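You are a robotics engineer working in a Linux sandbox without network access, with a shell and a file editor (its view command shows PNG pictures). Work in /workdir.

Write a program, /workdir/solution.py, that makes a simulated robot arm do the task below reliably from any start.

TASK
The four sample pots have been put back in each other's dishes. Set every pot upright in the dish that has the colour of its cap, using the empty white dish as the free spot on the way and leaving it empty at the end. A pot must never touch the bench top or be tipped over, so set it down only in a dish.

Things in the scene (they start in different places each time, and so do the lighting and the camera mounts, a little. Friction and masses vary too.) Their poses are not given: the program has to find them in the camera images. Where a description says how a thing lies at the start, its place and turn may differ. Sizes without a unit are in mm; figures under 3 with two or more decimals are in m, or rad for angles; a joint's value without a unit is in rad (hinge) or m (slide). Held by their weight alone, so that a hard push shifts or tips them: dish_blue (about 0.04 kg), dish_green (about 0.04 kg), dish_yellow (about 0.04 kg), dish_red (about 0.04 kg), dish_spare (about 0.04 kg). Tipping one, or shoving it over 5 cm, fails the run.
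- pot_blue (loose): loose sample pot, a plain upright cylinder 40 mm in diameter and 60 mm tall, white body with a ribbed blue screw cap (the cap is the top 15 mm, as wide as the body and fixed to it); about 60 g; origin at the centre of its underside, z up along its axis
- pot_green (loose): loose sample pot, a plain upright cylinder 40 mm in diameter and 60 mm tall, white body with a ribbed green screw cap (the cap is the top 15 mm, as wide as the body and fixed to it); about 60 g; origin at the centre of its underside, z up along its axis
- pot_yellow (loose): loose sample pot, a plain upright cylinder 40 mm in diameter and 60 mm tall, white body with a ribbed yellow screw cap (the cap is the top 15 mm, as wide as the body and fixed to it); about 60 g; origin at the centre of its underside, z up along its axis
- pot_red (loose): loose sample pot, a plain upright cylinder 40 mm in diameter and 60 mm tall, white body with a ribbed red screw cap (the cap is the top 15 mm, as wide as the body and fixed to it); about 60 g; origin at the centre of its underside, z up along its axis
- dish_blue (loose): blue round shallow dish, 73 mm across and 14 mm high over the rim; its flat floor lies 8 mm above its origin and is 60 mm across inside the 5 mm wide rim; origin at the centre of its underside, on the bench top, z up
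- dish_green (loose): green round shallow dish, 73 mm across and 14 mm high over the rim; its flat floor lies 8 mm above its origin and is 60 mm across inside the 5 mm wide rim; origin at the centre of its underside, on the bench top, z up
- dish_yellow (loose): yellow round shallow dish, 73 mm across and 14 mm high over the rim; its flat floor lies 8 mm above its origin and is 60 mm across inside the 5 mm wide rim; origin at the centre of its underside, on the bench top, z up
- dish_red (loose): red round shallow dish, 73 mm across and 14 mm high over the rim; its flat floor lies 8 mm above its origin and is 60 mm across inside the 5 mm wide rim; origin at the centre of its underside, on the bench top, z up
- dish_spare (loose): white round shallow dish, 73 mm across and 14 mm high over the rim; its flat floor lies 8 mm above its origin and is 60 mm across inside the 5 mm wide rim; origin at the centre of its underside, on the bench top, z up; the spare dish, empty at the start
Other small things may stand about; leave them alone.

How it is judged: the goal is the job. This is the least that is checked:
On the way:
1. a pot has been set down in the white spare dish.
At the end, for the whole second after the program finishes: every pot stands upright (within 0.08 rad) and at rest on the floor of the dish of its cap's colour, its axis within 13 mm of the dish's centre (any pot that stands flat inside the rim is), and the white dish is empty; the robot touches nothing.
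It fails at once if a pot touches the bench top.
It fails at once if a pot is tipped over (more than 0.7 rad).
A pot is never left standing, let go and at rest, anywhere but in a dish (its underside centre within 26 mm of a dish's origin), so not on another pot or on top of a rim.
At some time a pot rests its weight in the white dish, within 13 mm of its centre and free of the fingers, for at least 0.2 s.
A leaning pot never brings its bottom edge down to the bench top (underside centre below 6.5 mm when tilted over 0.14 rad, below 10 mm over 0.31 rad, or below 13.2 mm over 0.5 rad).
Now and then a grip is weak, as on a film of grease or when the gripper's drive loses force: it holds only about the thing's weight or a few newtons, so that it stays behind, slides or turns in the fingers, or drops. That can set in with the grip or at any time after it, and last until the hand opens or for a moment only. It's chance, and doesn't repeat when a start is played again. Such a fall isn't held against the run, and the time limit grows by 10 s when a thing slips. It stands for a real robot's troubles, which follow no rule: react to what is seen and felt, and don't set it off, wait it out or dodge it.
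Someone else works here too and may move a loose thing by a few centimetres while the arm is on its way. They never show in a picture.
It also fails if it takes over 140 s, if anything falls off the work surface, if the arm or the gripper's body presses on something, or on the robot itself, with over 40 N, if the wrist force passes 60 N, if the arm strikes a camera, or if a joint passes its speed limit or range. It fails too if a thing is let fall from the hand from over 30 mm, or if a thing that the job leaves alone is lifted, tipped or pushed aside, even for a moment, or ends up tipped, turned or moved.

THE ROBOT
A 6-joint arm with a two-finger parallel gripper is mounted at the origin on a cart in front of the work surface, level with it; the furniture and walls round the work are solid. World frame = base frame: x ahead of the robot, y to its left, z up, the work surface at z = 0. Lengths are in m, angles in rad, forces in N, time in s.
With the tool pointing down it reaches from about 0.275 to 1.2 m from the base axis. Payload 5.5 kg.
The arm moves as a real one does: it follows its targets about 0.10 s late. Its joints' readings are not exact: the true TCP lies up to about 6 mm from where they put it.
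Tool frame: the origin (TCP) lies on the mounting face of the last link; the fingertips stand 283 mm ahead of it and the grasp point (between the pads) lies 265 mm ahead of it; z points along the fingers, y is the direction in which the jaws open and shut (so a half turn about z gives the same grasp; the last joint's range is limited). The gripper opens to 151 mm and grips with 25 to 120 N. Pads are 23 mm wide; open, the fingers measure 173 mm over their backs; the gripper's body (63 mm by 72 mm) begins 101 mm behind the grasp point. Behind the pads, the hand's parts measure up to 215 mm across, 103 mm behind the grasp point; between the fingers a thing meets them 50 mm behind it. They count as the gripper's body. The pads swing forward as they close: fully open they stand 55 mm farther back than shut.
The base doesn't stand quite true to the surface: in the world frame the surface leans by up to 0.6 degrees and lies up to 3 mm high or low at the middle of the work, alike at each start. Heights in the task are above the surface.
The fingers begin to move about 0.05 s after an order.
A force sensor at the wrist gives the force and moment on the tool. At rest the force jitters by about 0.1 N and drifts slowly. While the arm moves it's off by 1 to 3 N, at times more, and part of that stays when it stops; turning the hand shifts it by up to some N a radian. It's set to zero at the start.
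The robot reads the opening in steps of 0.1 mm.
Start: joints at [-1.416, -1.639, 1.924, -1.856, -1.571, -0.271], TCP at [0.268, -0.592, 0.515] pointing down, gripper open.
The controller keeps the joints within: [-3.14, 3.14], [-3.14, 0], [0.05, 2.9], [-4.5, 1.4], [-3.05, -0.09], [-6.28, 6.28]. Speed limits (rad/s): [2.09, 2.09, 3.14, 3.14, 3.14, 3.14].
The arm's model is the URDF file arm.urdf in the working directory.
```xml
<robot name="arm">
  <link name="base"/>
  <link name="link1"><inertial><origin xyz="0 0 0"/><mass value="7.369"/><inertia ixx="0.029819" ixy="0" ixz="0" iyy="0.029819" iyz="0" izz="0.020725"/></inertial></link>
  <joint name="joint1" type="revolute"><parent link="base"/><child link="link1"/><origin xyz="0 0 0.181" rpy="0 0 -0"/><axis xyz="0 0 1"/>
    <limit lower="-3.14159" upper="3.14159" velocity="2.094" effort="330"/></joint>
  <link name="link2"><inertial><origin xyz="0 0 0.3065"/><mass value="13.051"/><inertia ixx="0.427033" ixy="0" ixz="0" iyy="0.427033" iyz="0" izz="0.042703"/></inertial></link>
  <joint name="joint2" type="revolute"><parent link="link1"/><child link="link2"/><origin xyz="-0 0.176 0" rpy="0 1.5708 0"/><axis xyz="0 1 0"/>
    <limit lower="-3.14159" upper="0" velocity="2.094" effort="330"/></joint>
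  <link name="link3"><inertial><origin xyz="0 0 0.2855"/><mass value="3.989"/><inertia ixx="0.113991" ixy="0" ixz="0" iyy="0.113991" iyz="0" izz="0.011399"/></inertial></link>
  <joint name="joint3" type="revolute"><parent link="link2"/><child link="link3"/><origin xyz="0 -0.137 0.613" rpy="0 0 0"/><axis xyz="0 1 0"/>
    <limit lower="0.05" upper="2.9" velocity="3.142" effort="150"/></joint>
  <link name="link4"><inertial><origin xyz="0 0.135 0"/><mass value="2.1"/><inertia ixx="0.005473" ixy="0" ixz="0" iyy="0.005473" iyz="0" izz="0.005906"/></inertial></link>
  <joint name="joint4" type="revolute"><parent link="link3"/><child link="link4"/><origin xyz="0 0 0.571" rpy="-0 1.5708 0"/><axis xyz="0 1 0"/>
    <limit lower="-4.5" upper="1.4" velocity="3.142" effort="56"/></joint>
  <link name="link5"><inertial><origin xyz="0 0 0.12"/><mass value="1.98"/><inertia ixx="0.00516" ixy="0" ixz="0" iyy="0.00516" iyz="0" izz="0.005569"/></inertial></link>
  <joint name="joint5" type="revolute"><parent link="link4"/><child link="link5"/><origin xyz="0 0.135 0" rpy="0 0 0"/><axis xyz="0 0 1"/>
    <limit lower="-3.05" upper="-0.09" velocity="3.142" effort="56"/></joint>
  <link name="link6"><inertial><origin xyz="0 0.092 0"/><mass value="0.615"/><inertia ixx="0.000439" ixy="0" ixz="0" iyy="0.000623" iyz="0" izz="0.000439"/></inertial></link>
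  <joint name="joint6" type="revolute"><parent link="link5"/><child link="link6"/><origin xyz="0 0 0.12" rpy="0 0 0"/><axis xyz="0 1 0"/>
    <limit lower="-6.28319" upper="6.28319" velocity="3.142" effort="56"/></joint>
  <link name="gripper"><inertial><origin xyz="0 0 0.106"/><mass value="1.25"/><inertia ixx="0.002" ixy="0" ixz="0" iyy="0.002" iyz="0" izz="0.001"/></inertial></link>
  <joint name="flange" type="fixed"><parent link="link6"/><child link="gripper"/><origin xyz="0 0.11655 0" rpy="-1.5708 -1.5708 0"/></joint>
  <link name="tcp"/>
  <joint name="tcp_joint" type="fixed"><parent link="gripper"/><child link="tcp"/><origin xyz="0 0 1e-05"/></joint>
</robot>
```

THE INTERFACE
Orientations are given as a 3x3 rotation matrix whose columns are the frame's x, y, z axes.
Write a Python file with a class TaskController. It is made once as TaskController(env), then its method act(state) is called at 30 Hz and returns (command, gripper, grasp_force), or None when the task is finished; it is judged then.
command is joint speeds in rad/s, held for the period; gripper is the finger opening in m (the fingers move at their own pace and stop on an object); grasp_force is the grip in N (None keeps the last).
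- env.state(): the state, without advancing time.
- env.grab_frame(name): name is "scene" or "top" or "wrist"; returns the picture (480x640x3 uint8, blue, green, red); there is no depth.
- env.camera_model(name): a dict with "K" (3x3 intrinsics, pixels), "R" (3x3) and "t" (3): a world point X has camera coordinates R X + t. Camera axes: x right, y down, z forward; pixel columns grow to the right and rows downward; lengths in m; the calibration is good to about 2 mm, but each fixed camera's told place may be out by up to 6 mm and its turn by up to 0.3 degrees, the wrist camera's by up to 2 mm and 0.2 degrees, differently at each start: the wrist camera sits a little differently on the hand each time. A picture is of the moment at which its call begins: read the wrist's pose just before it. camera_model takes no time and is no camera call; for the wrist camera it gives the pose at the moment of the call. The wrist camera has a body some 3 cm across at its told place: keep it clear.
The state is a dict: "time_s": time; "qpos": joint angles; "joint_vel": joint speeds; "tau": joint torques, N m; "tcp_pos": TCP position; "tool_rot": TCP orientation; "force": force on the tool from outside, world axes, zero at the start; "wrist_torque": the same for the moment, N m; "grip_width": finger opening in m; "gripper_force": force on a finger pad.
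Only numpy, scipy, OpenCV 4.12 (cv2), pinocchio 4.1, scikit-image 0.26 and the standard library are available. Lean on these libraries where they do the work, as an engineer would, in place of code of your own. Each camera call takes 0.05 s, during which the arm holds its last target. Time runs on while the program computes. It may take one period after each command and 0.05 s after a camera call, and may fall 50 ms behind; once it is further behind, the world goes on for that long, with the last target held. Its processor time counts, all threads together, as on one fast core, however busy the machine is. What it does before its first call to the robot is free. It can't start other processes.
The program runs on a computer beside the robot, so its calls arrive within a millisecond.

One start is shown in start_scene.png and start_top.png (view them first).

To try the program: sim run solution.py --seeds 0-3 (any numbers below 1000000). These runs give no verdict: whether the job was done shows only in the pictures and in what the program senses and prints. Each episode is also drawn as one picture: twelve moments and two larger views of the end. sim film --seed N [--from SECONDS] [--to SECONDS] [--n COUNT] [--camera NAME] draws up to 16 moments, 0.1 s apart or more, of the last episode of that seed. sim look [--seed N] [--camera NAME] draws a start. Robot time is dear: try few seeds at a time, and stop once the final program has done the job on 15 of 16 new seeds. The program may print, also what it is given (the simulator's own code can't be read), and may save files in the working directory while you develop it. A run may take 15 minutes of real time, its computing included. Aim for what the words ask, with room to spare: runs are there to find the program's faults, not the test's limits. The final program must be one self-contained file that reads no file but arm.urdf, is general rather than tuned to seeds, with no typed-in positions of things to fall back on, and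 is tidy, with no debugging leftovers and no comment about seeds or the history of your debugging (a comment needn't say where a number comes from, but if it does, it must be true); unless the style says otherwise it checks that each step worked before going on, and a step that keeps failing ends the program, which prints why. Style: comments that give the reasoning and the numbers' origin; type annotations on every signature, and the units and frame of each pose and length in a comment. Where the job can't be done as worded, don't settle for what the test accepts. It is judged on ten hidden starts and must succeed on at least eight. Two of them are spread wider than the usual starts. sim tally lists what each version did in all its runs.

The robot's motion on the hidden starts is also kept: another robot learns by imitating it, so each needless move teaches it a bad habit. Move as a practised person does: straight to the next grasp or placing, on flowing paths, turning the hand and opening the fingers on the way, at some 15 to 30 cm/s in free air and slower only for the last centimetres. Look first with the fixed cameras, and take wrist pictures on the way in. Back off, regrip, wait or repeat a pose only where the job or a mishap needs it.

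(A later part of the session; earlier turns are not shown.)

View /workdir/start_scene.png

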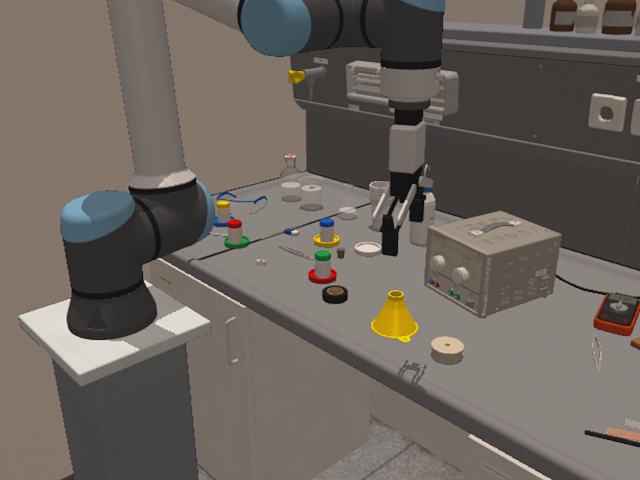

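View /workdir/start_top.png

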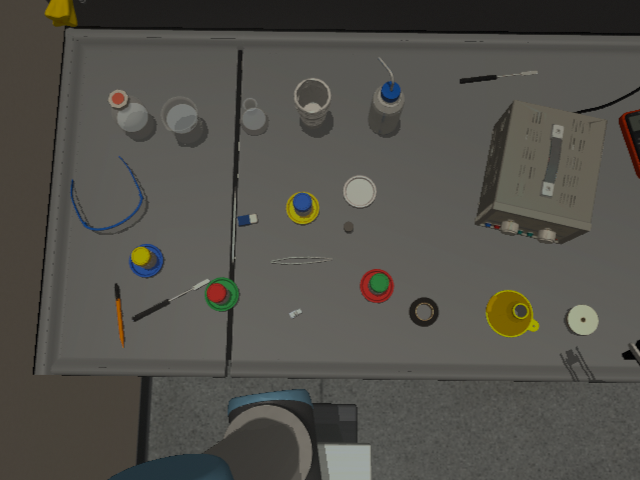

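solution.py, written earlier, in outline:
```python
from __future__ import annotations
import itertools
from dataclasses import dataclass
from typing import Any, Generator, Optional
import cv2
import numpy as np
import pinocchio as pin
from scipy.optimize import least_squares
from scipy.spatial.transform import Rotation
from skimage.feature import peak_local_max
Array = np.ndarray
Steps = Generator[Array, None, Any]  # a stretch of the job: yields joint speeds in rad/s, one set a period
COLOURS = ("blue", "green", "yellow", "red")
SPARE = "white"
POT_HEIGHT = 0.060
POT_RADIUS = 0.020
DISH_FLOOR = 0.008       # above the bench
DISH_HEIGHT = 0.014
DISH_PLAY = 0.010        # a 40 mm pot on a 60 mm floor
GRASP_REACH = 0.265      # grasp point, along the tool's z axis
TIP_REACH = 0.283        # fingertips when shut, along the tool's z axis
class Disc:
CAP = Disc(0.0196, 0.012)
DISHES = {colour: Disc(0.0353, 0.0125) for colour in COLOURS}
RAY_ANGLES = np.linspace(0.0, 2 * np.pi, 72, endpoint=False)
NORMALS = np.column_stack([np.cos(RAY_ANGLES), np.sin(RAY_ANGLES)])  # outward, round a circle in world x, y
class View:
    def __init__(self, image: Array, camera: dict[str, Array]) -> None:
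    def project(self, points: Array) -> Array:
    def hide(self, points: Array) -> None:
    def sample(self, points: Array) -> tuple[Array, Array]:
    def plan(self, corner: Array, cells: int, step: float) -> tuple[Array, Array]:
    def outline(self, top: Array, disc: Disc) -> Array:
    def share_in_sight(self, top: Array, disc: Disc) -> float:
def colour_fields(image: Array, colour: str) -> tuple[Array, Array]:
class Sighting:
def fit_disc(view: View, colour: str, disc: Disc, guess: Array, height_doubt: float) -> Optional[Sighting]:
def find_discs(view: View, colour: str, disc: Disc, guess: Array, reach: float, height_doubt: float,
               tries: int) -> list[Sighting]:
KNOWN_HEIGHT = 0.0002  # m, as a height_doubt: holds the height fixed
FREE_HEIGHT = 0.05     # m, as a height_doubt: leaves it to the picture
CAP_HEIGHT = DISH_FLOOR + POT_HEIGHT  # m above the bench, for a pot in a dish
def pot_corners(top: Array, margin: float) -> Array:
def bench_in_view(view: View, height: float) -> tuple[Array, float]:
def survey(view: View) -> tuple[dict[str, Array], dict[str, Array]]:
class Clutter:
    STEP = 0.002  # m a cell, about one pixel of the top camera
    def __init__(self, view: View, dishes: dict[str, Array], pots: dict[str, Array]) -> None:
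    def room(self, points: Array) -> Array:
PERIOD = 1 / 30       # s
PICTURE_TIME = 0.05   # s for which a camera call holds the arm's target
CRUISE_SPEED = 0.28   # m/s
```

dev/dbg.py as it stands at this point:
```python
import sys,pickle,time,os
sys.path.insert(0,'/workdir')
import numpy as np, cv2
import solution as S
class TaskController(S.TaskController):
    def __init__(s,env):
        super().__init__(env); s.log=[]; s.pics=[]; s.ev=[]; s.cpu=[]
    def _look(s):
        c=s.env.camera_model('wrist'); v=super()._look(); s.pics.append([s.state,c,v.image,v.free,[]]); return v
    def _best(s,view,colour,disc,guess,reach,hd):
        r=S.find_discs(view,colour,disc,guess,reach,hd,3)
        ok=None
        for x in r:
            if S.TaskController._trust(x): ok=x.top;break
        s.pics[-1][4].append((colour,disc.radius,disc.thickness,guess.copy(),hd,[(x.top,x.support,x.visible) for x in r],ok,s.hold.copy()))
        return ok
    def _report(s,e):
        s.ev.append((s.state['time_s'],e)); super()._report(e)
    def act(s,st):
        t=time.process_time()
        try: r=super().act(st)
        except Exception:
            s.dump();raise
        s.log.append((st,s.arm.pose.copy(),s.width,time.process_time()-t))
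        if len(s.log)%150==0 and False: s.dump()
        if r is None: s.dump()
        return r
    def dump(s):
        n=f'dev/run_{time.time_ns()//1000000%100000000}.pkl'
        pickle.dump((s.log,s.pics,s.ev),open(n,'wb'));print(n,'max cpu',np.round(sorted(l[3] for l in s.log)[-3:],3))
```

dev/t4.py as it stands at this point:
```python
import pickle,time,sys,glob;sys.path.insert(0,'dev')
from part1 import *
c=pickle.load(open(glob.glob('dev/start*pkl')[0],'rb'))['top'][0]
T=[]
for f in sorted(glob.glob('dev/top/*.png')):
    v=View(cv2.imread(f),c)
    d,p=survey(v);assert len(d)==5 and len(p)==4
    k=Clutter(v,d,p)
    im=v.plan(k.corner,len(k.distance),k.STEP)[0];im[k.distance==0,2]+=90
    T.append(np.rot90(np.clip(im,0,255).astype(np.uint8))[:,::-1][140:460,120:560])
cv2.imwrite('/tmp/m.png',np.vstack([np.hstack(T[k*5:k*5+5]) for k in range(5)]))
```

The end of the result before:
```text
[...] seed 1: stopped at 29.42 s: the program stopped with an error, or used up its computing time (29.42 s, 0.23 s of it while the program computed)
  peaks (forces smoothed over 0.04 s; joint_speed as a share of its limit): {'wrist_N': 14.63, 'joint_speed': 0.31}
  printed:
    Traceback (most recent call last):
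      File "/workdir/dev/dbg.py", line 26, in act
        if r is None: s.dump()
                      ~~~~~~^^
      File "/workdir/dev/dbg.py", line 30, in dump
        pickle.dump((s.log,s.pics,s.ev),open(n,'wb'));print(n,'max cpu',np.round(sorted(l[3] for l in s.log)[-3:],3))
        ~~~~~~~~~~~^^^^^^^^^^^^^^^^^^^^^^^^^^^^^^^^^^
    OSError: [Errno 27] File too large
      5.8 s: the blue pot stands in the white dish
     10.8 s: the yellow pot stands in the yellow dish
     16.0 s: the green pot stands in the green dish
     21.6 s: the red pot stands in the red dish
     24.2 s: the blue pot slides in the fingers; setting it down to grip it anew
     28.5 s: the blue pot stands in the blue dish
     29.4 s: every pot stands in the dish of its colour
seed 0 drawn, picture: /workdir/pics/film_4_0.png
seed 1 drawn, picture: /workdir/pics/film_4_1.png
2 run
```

```bash
cd /workdir; rm dev/run_*; sed -i "s/pickle.dump((s.log,s.pics,s.ev)/pickle.dump((s.log,[[a,b,cv2.imencode('.jpg',c,[1,97,cv2.IMWRITE_JPEG_SAMPLING_FACTOR,cv2.IMWRITE_JPEG_SAMPLING_FACTOR_444])[1],cv2.imencode('.png',d)[1],e] for a,b,c,d,e in s.pics],s.ev)/" dev/dbg.py; sim run dev/dbg.py --seeds 1-6
```

View /workdir/pics/film_4_1.png

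```text
seed 1: ran (30.92 s, 0.38 s of it while the program computed)
  peaks (forces smoothed over 0.04 s; joint_speed as a share of its limit): {'wrist_N': 13.9, 'joint_speed': 0.31}
  printed:
      5.8 s: the blue pot stands in the white dish
     10.8 s: the yellow pot stands in the yellow dish
     16.0 s: the green pot stands in the green dish
     21.6 s: the red pot stands in the red dish
     24.2 s: the blue pot slides in the fingers; setting it down to grip it anew
     28.6 s: the blue pot stands in the blue dish
     29.5 s: every pot stands in the dish of its colour
    dev/run_19317620.pkl max cpu [0.021 0.022 0.222]
seed 2: ran (28.82 s, 0.37 s of it while the program computed)
  peaks (forces smoothed over 0.04 s; joint_speed as a share of its limit): {'wrist_N': 19.18, 'joint_speed': 0.36}; upsets: ['dish_spare was moved 19 mm at 5.1 s']
  printed:
      7.0 s: the blue pot stands in the white dish
     12.5 s: the yellow pot stands in the yellow dish
     17.0 s: the green pot stands in the green dish
     21.6 s: the red pot stands in the red dish
     26.5 s: the blue pot stands in the blue dish
     27.4 s: every pot stands in the dish of its colour
    dev/run_19329845.pkl max cpu [0.021 0.023 0.246]
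seed 3: ran (35.08 s, 0.41 s of it while the program computed)
  peaks (forces smoothed over 0.04 s; joint_speed as a share of its limit): {'wrist_N': 16.14, 'joint_speed': 0.36}; upsets: ['dish_spare was moved 25 mm at 3.7 s']
  printed:
      6.0 s: the yellow pot stands in the white dish
     10.9 s: the blue pot stands in the blue dish
     14.1 s: the yellow pot slides in the fingers; setting it down to grip it anew
     18.9 s: the yellow pot stands in the yellow dish
     23.5 s: the green pot stands in the white dish
     28.0 s: the red pot stands in the red dish
     32.8 s: the green pot stands in the green dish
     33.6 s: every pot stands in the dish of its colour
    dev/run_19324039.pkl max cpu [0.022 0.025 0.242]
seed 4: ran (40.74 s, 0.41 s of it while the program computed)
  peaks (forces smoothed over 0.04 s; joint_speed as a share of its limit): {'wrist_N': 18.08, 'joint_speed': 0.34}
  printed:
      5.7 s: the blue pot stands in the white dish
     10.5 s: the yellow pot stands in the yellow dish
     14.9 s: the blue pot stands in the blue dish
     19.7 s: the red pot stands in the white dish
     24.5 s: the green pot stands in the green dish
     27.6 s: the red pot slides in the fingers; setting it down to grip it anew
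     30.3 s: the red pot slides in the fingers; setting it down to grip it anew
     32.9 s: the red pot slides in the fingers; setting it down to grip it anew
     38.4 s: the red pot stands in the red dish
     39.3 s: every pot stands in the dish of its colour
    dev/run_19335315.pkl max cpu [0.02  0.021 0.235]
seed 5: ran (43.84 s, 0.42 s of it while the program computed)
  peaks (forces smoothed over 0.04 s; joint_speed as a share of its limit): {'wrist_N': 9.58, 'joint_speed': 0.32}
  printed:
      5.7 s: the red pot stands in the white dish
      9.2 s: the blue pot slides in the fingers; setting it down to grip it anew
     11.9 s: the blue pot slides in the fingers; setting it down to grip it anew
     17.2 s: the blue pot stands in the blue dish
     23.1 s: the red pot stands in the red dish
     29.1 s: the green pot stands in the white dish
     31.7 s: the yellow pot slides in the fingers; setting it down to grip it anew
     34.5 s: the yellow pot slides in the fingers; setting it down to grip it anew
     37.2 s: the yellow pot slides in the fingers; setting it down to grip it anew
     39.9 s: the yellow pot slides in the fingers; setting it down to grip it anew
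    Giving up at 42.4 s: the yellow pot could not be brought to the yellow dish in 4 attempts
    dev/run_19380780.pkl max cpu [0.024 0.024 0.241]
seed 6: ran (44.11 s, 0.44 s of it while the program computed)
  peaks (forces smoothed over 0.04 s; joint_speed as a share of its limit): {'wrist_N': 19.43, 'joint_speed': 0.32}
  printed:
      7.0 s: the green pot stands in the white dish
     12.4 s: the red pot stands in the red dish
     18.4 s: the green pot stands in the green dish
     21.0 s: the yellow pot slides in the fingers; setting it down to grip it anew
     26.3 s: the yellow pot stands in the white dish
     28.8 s: the blue pot slides in the fingers; setting it down to grip it anew
     34.0 s: the blue pot stands in the blue dish
     37.2 s: the yellow pot slides in the fingers; setting it down to grip it anew
     41.7 s: the yellow pot stands in the yellow dish
     42.6 s: every pot stands in the dish of its colour
    dev/run_19379558.pkl max cpu [0.024 0.026 0.256]
seed 1 drawn, picture: /workdir/pics/film_10_1.png
seed 2 drawn, picture: /workdir/pics/film_10_2.png
seed 3 drawn, picture: /workdir/pics/film_10_3.png
seed 4 drawn, picture: /workdir/pics/film_10_4.png
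seed 5 drawn, picture: /workdir/pics/film_10_5.png
seed 6 drawn, picture: /workdir/pics/film_10_6.png
6 run
```

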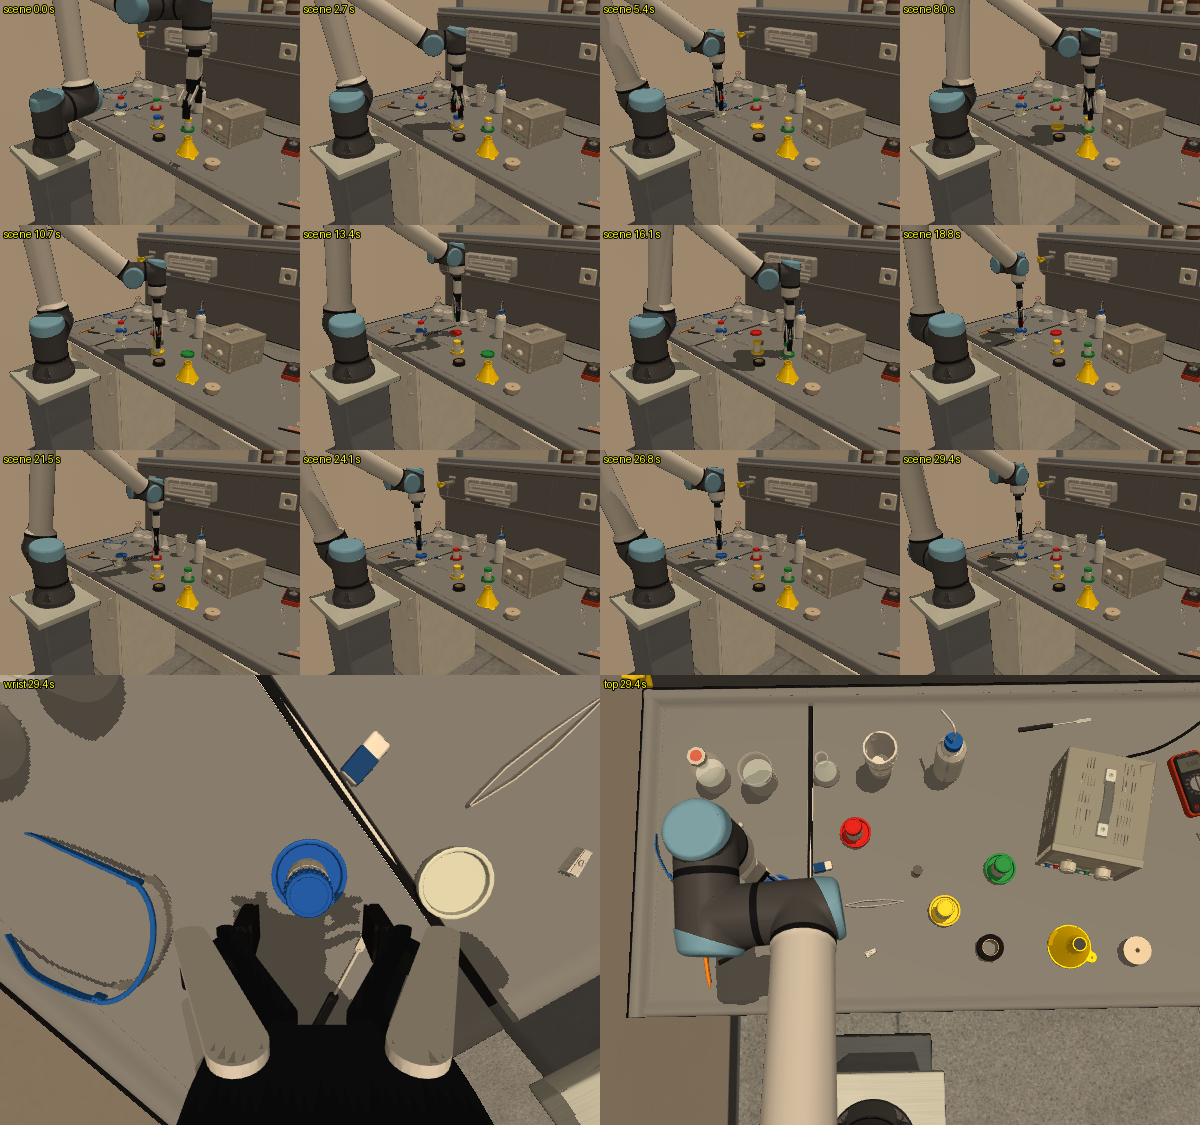

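```bash
cd /workdir; cat > dev/show.py <<'E'
import sys,pickle,cv2,numpy as np
sys.path.insert(0,'.')
import solution as S
np.set_printoptions(precision=1,suppress=True)
log,pics,ev=pickle.load(open(sys.argv[1],'rb'));t0,t1=map(float,sys.argv[2:4])
T=[]
for st,c,im,fr,fs in pics:
    if not t0<=st['time_s']<=t1:continue
    im=cv2.imdecode(im,1);fr=cv2.imdecode(fr,0);v=S.View(im,c);p=S.hand_pose(st)
    print('%.2f'%st['time_s'],p[:3]*1e3,'yaw %.2f w %.1f'%(p[3],st['grip_width']*1e3))
    cv2.drawContours(im,cv2.findContours(255-fr,1,1)[0],-1,(255,0,255),1)
    for col,r,th,g,hd,res,ok,hold in fs:
        print('    ',col,'cap' if r<.03 else 'dish',g*1e3,'OK' if ok is not None else '--',*['%s %.2f/%.2f'%(a*1e3,b,c_) for a,b,c_ in res[:2]],'hold %s'%(hold*1e3) if hd>.01 else '')
        if ok is not None:
            for q in v.project(v.outline(ok,S.Disc(r,th)))[::2]:cv2.circle(im,tuple(np.round(q).astype(int).tolist()),1,(255,255,0),-1)
    im=im[60:400,140:540].copy();cv2.putText(im,'%.2f'%st['time_s'],(5,25),0,.8,(0,0,255),2);T.append(im)
T=T[:20];T+=[T[0]*0]*(-len(T)%5)
cv2.imwrite('/tmp/m.png',np.vstack([np.hstack(T[k:k+5]) for k in range(0,len(T),5)]))
if len(sys.argv)>4:
  for st,p,w,cpu in log:
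    if t0<=st['time_s']<=t1:print('%.2f'%st['time_s'],p[:3]*1e3,S.hand_pose(st)[:3]*1e3,st['force'],w,'%.1f %.1f'%(st['grip_width']*1e3,st['gripper_force']))
E
python dev/show.py dev/run_19380780.pkl 5 14
```

View /tmp/m.png

```text
5.56 [ 624.6 -271.1   45.5] yaw -0.30 w 38.8
     red cap [ 624.4 -271.1   63.4] OK [ 621.4 -270.7   57. ] 0.31/0.29 hold [-0.2  0.  18. ]
     white dish [ 624.5 -271.1   14. ] OK [ 624.4 -271.3   14. ] 0.39/0.39 [ 685.5 -292.5   14. ] 0.19/1.00 
5.74 [ 624.7 -271.2   45.4] yaw -0.30 w 50.5
     red cap [ 624.4 -271.1   68. ] OK [ 624.8 -271.2   68. ] 0.43/0.43 
6.76 [ 568.6 -142.4  128.1] yaw -0.30 w 67.9
     blue cap [434.2 164.1  68. ] OK [438.1 165.   68. ] 1.00/1.00 [438.2 164.8  68. ] 1.00/1.00 
     red dish [436.6 168.   14. ] OK [438.  170.9  14. ] 0.65/0.74 
7.21 [521.6 -26.1 128.1] yaw -0.30 w 67.9
     blue cap [438.1 165.   68. ] -- [436.7 165.3  68. ] 0.29/0.28 
7.59 [479.   72.3 128.1] yaw -0.30 w 67.9
     blue cap [438.1 165.   68. ] -- 
7.84 [452.1 134.3 120.6] yaw -0.30 w 67.9
     blue cap [438.1 165.   68. ] OK [434.7 166.9  68. ] 0.35/0.35 
     red dish [438.  170.9  14. ] OK [434.6 171.   14. ] 0.54/0.54 
8.26 [435.2 166.5  61.3] yaw -0.30 w 67.9
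     blue cap [434.7 166.9  68. ] OK [434.5 167.1  68. ] 0.50/0.50 
     red dish [434.6 171.   14. ] OK [434.7 170.5  14. ] 0.58/0.56 
8.97 [434.8 165.3  81.5] yaw -0.30 w 38.9
     blue cap [434.5 165.4 103.3] OK [429.5 166.   87.1] 0.33/0.31 hold [-0.3 -0.  21.8]
9.69 [436.8 165.7 115.9] yaw -0.30 w 39.0
     blue cap [436.5 165.8 132.2] OK [432.7 166.1 124.9] 0.32/0.29 hold [-0.3 -0.  16.3]
     red dish [434.7 170.5  14. ] OK [435.2 170.6  14. ] 0.58/0.58 
9.81 [435.4 169.3  96.7] yaw -0.30 w 39.0
     blue cap [435.1 169.4 114. ] OK [431.  169.7 105. ] 0.33/0.32 hold [-0.3 -0.  17.4]
     red dish [435.2 170.6  14. ] OK [435.2 170.6  14. ] 0.56/0.54 
10.59 [435.4 170.5  47.8] yaw -0.30 w 39.0
     blue cap [435.1 170.6  64.9] OK [430.5 171.   54.6] 0.33/0.31 hold [-0.3 -0.  17.1]
     red dish [435.2 170.6  14. ] OK [435.  170.3  14. ] 0.42/0.40 
10.78 [435.5 170.5  47.8] yaw -0.30 w 50.6
     blue cap [435.1 170.6  68. ] OK [435.2 169.7  68. ] 0.43/0.43 
10.86 [435.5 170.5  47.8] yaw -0.30 w 64.1
     blue cap [435.2 169.7  68. ] OK [435.2 169.7  68. ] 0.44/0.44 
     red dish [435.  170.3  14. ] OK [435.  170.4  14. ] 0.46/0.46 
11.68 [435.4 167.9  81.5] yaw -0.30 w 38.9
     blue cap [435.1 168.  103.2] OK [430.3 168.5  87.7] 0.33/0.29 hold [-0.3 -0.  21.8]
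12.39 [437.1 166.5 114.4] yaw -0.30 w 38.9
     blue cap [436.8 166.5 131.1] OK [432.4 167.  122. ] 0.33/0.32 hold [-0.3 -0.  16.7]
     red dish [435.  170.4  14. ] OK [435.6 170.6  14. ] 0.58/0.58 
12.51 [435.7 169.5  95. ] yaw -0.30 w 38.9
     blue cap [435.4 169.6 112. ] OK [431.7 169.9 104.5] 0.32/0.31 hold [-0.3 -0.  17. ]
     red dish [435.6 170.6  14. ] OK [435.6 170.5  14. ] 0.54/0.53 
13.26 [435.7 170.4  47.5] yaw -0.30 w 38.9
     blue cap [435.4 170.5  65. ] OK [431.6 170.8  56.8] 0.33/0.32 hold [-0.3 -0.  17.5]
     red dish [435.6 170.5  14. ] OK [435.4 170.3  14. ] 0.42/0.40 
13.44 [435.8 170.4  47.5] yaw -0.30 w 50.5
     blue cap [435.4 170.5  68. ] OK [435.6 170.7  68. ] 0.43/0.43 
13.53 [435.8 170.4  47.5] yaw -0.30 w 63.8
     blue cap [435.6 170.7  68. ] OK [435.6 170.7  68. ] 0.44/0.44 
     red dish [435.4 170.3  14. ] OK [435.4 170.4  14. ] 0.46/0.44
```

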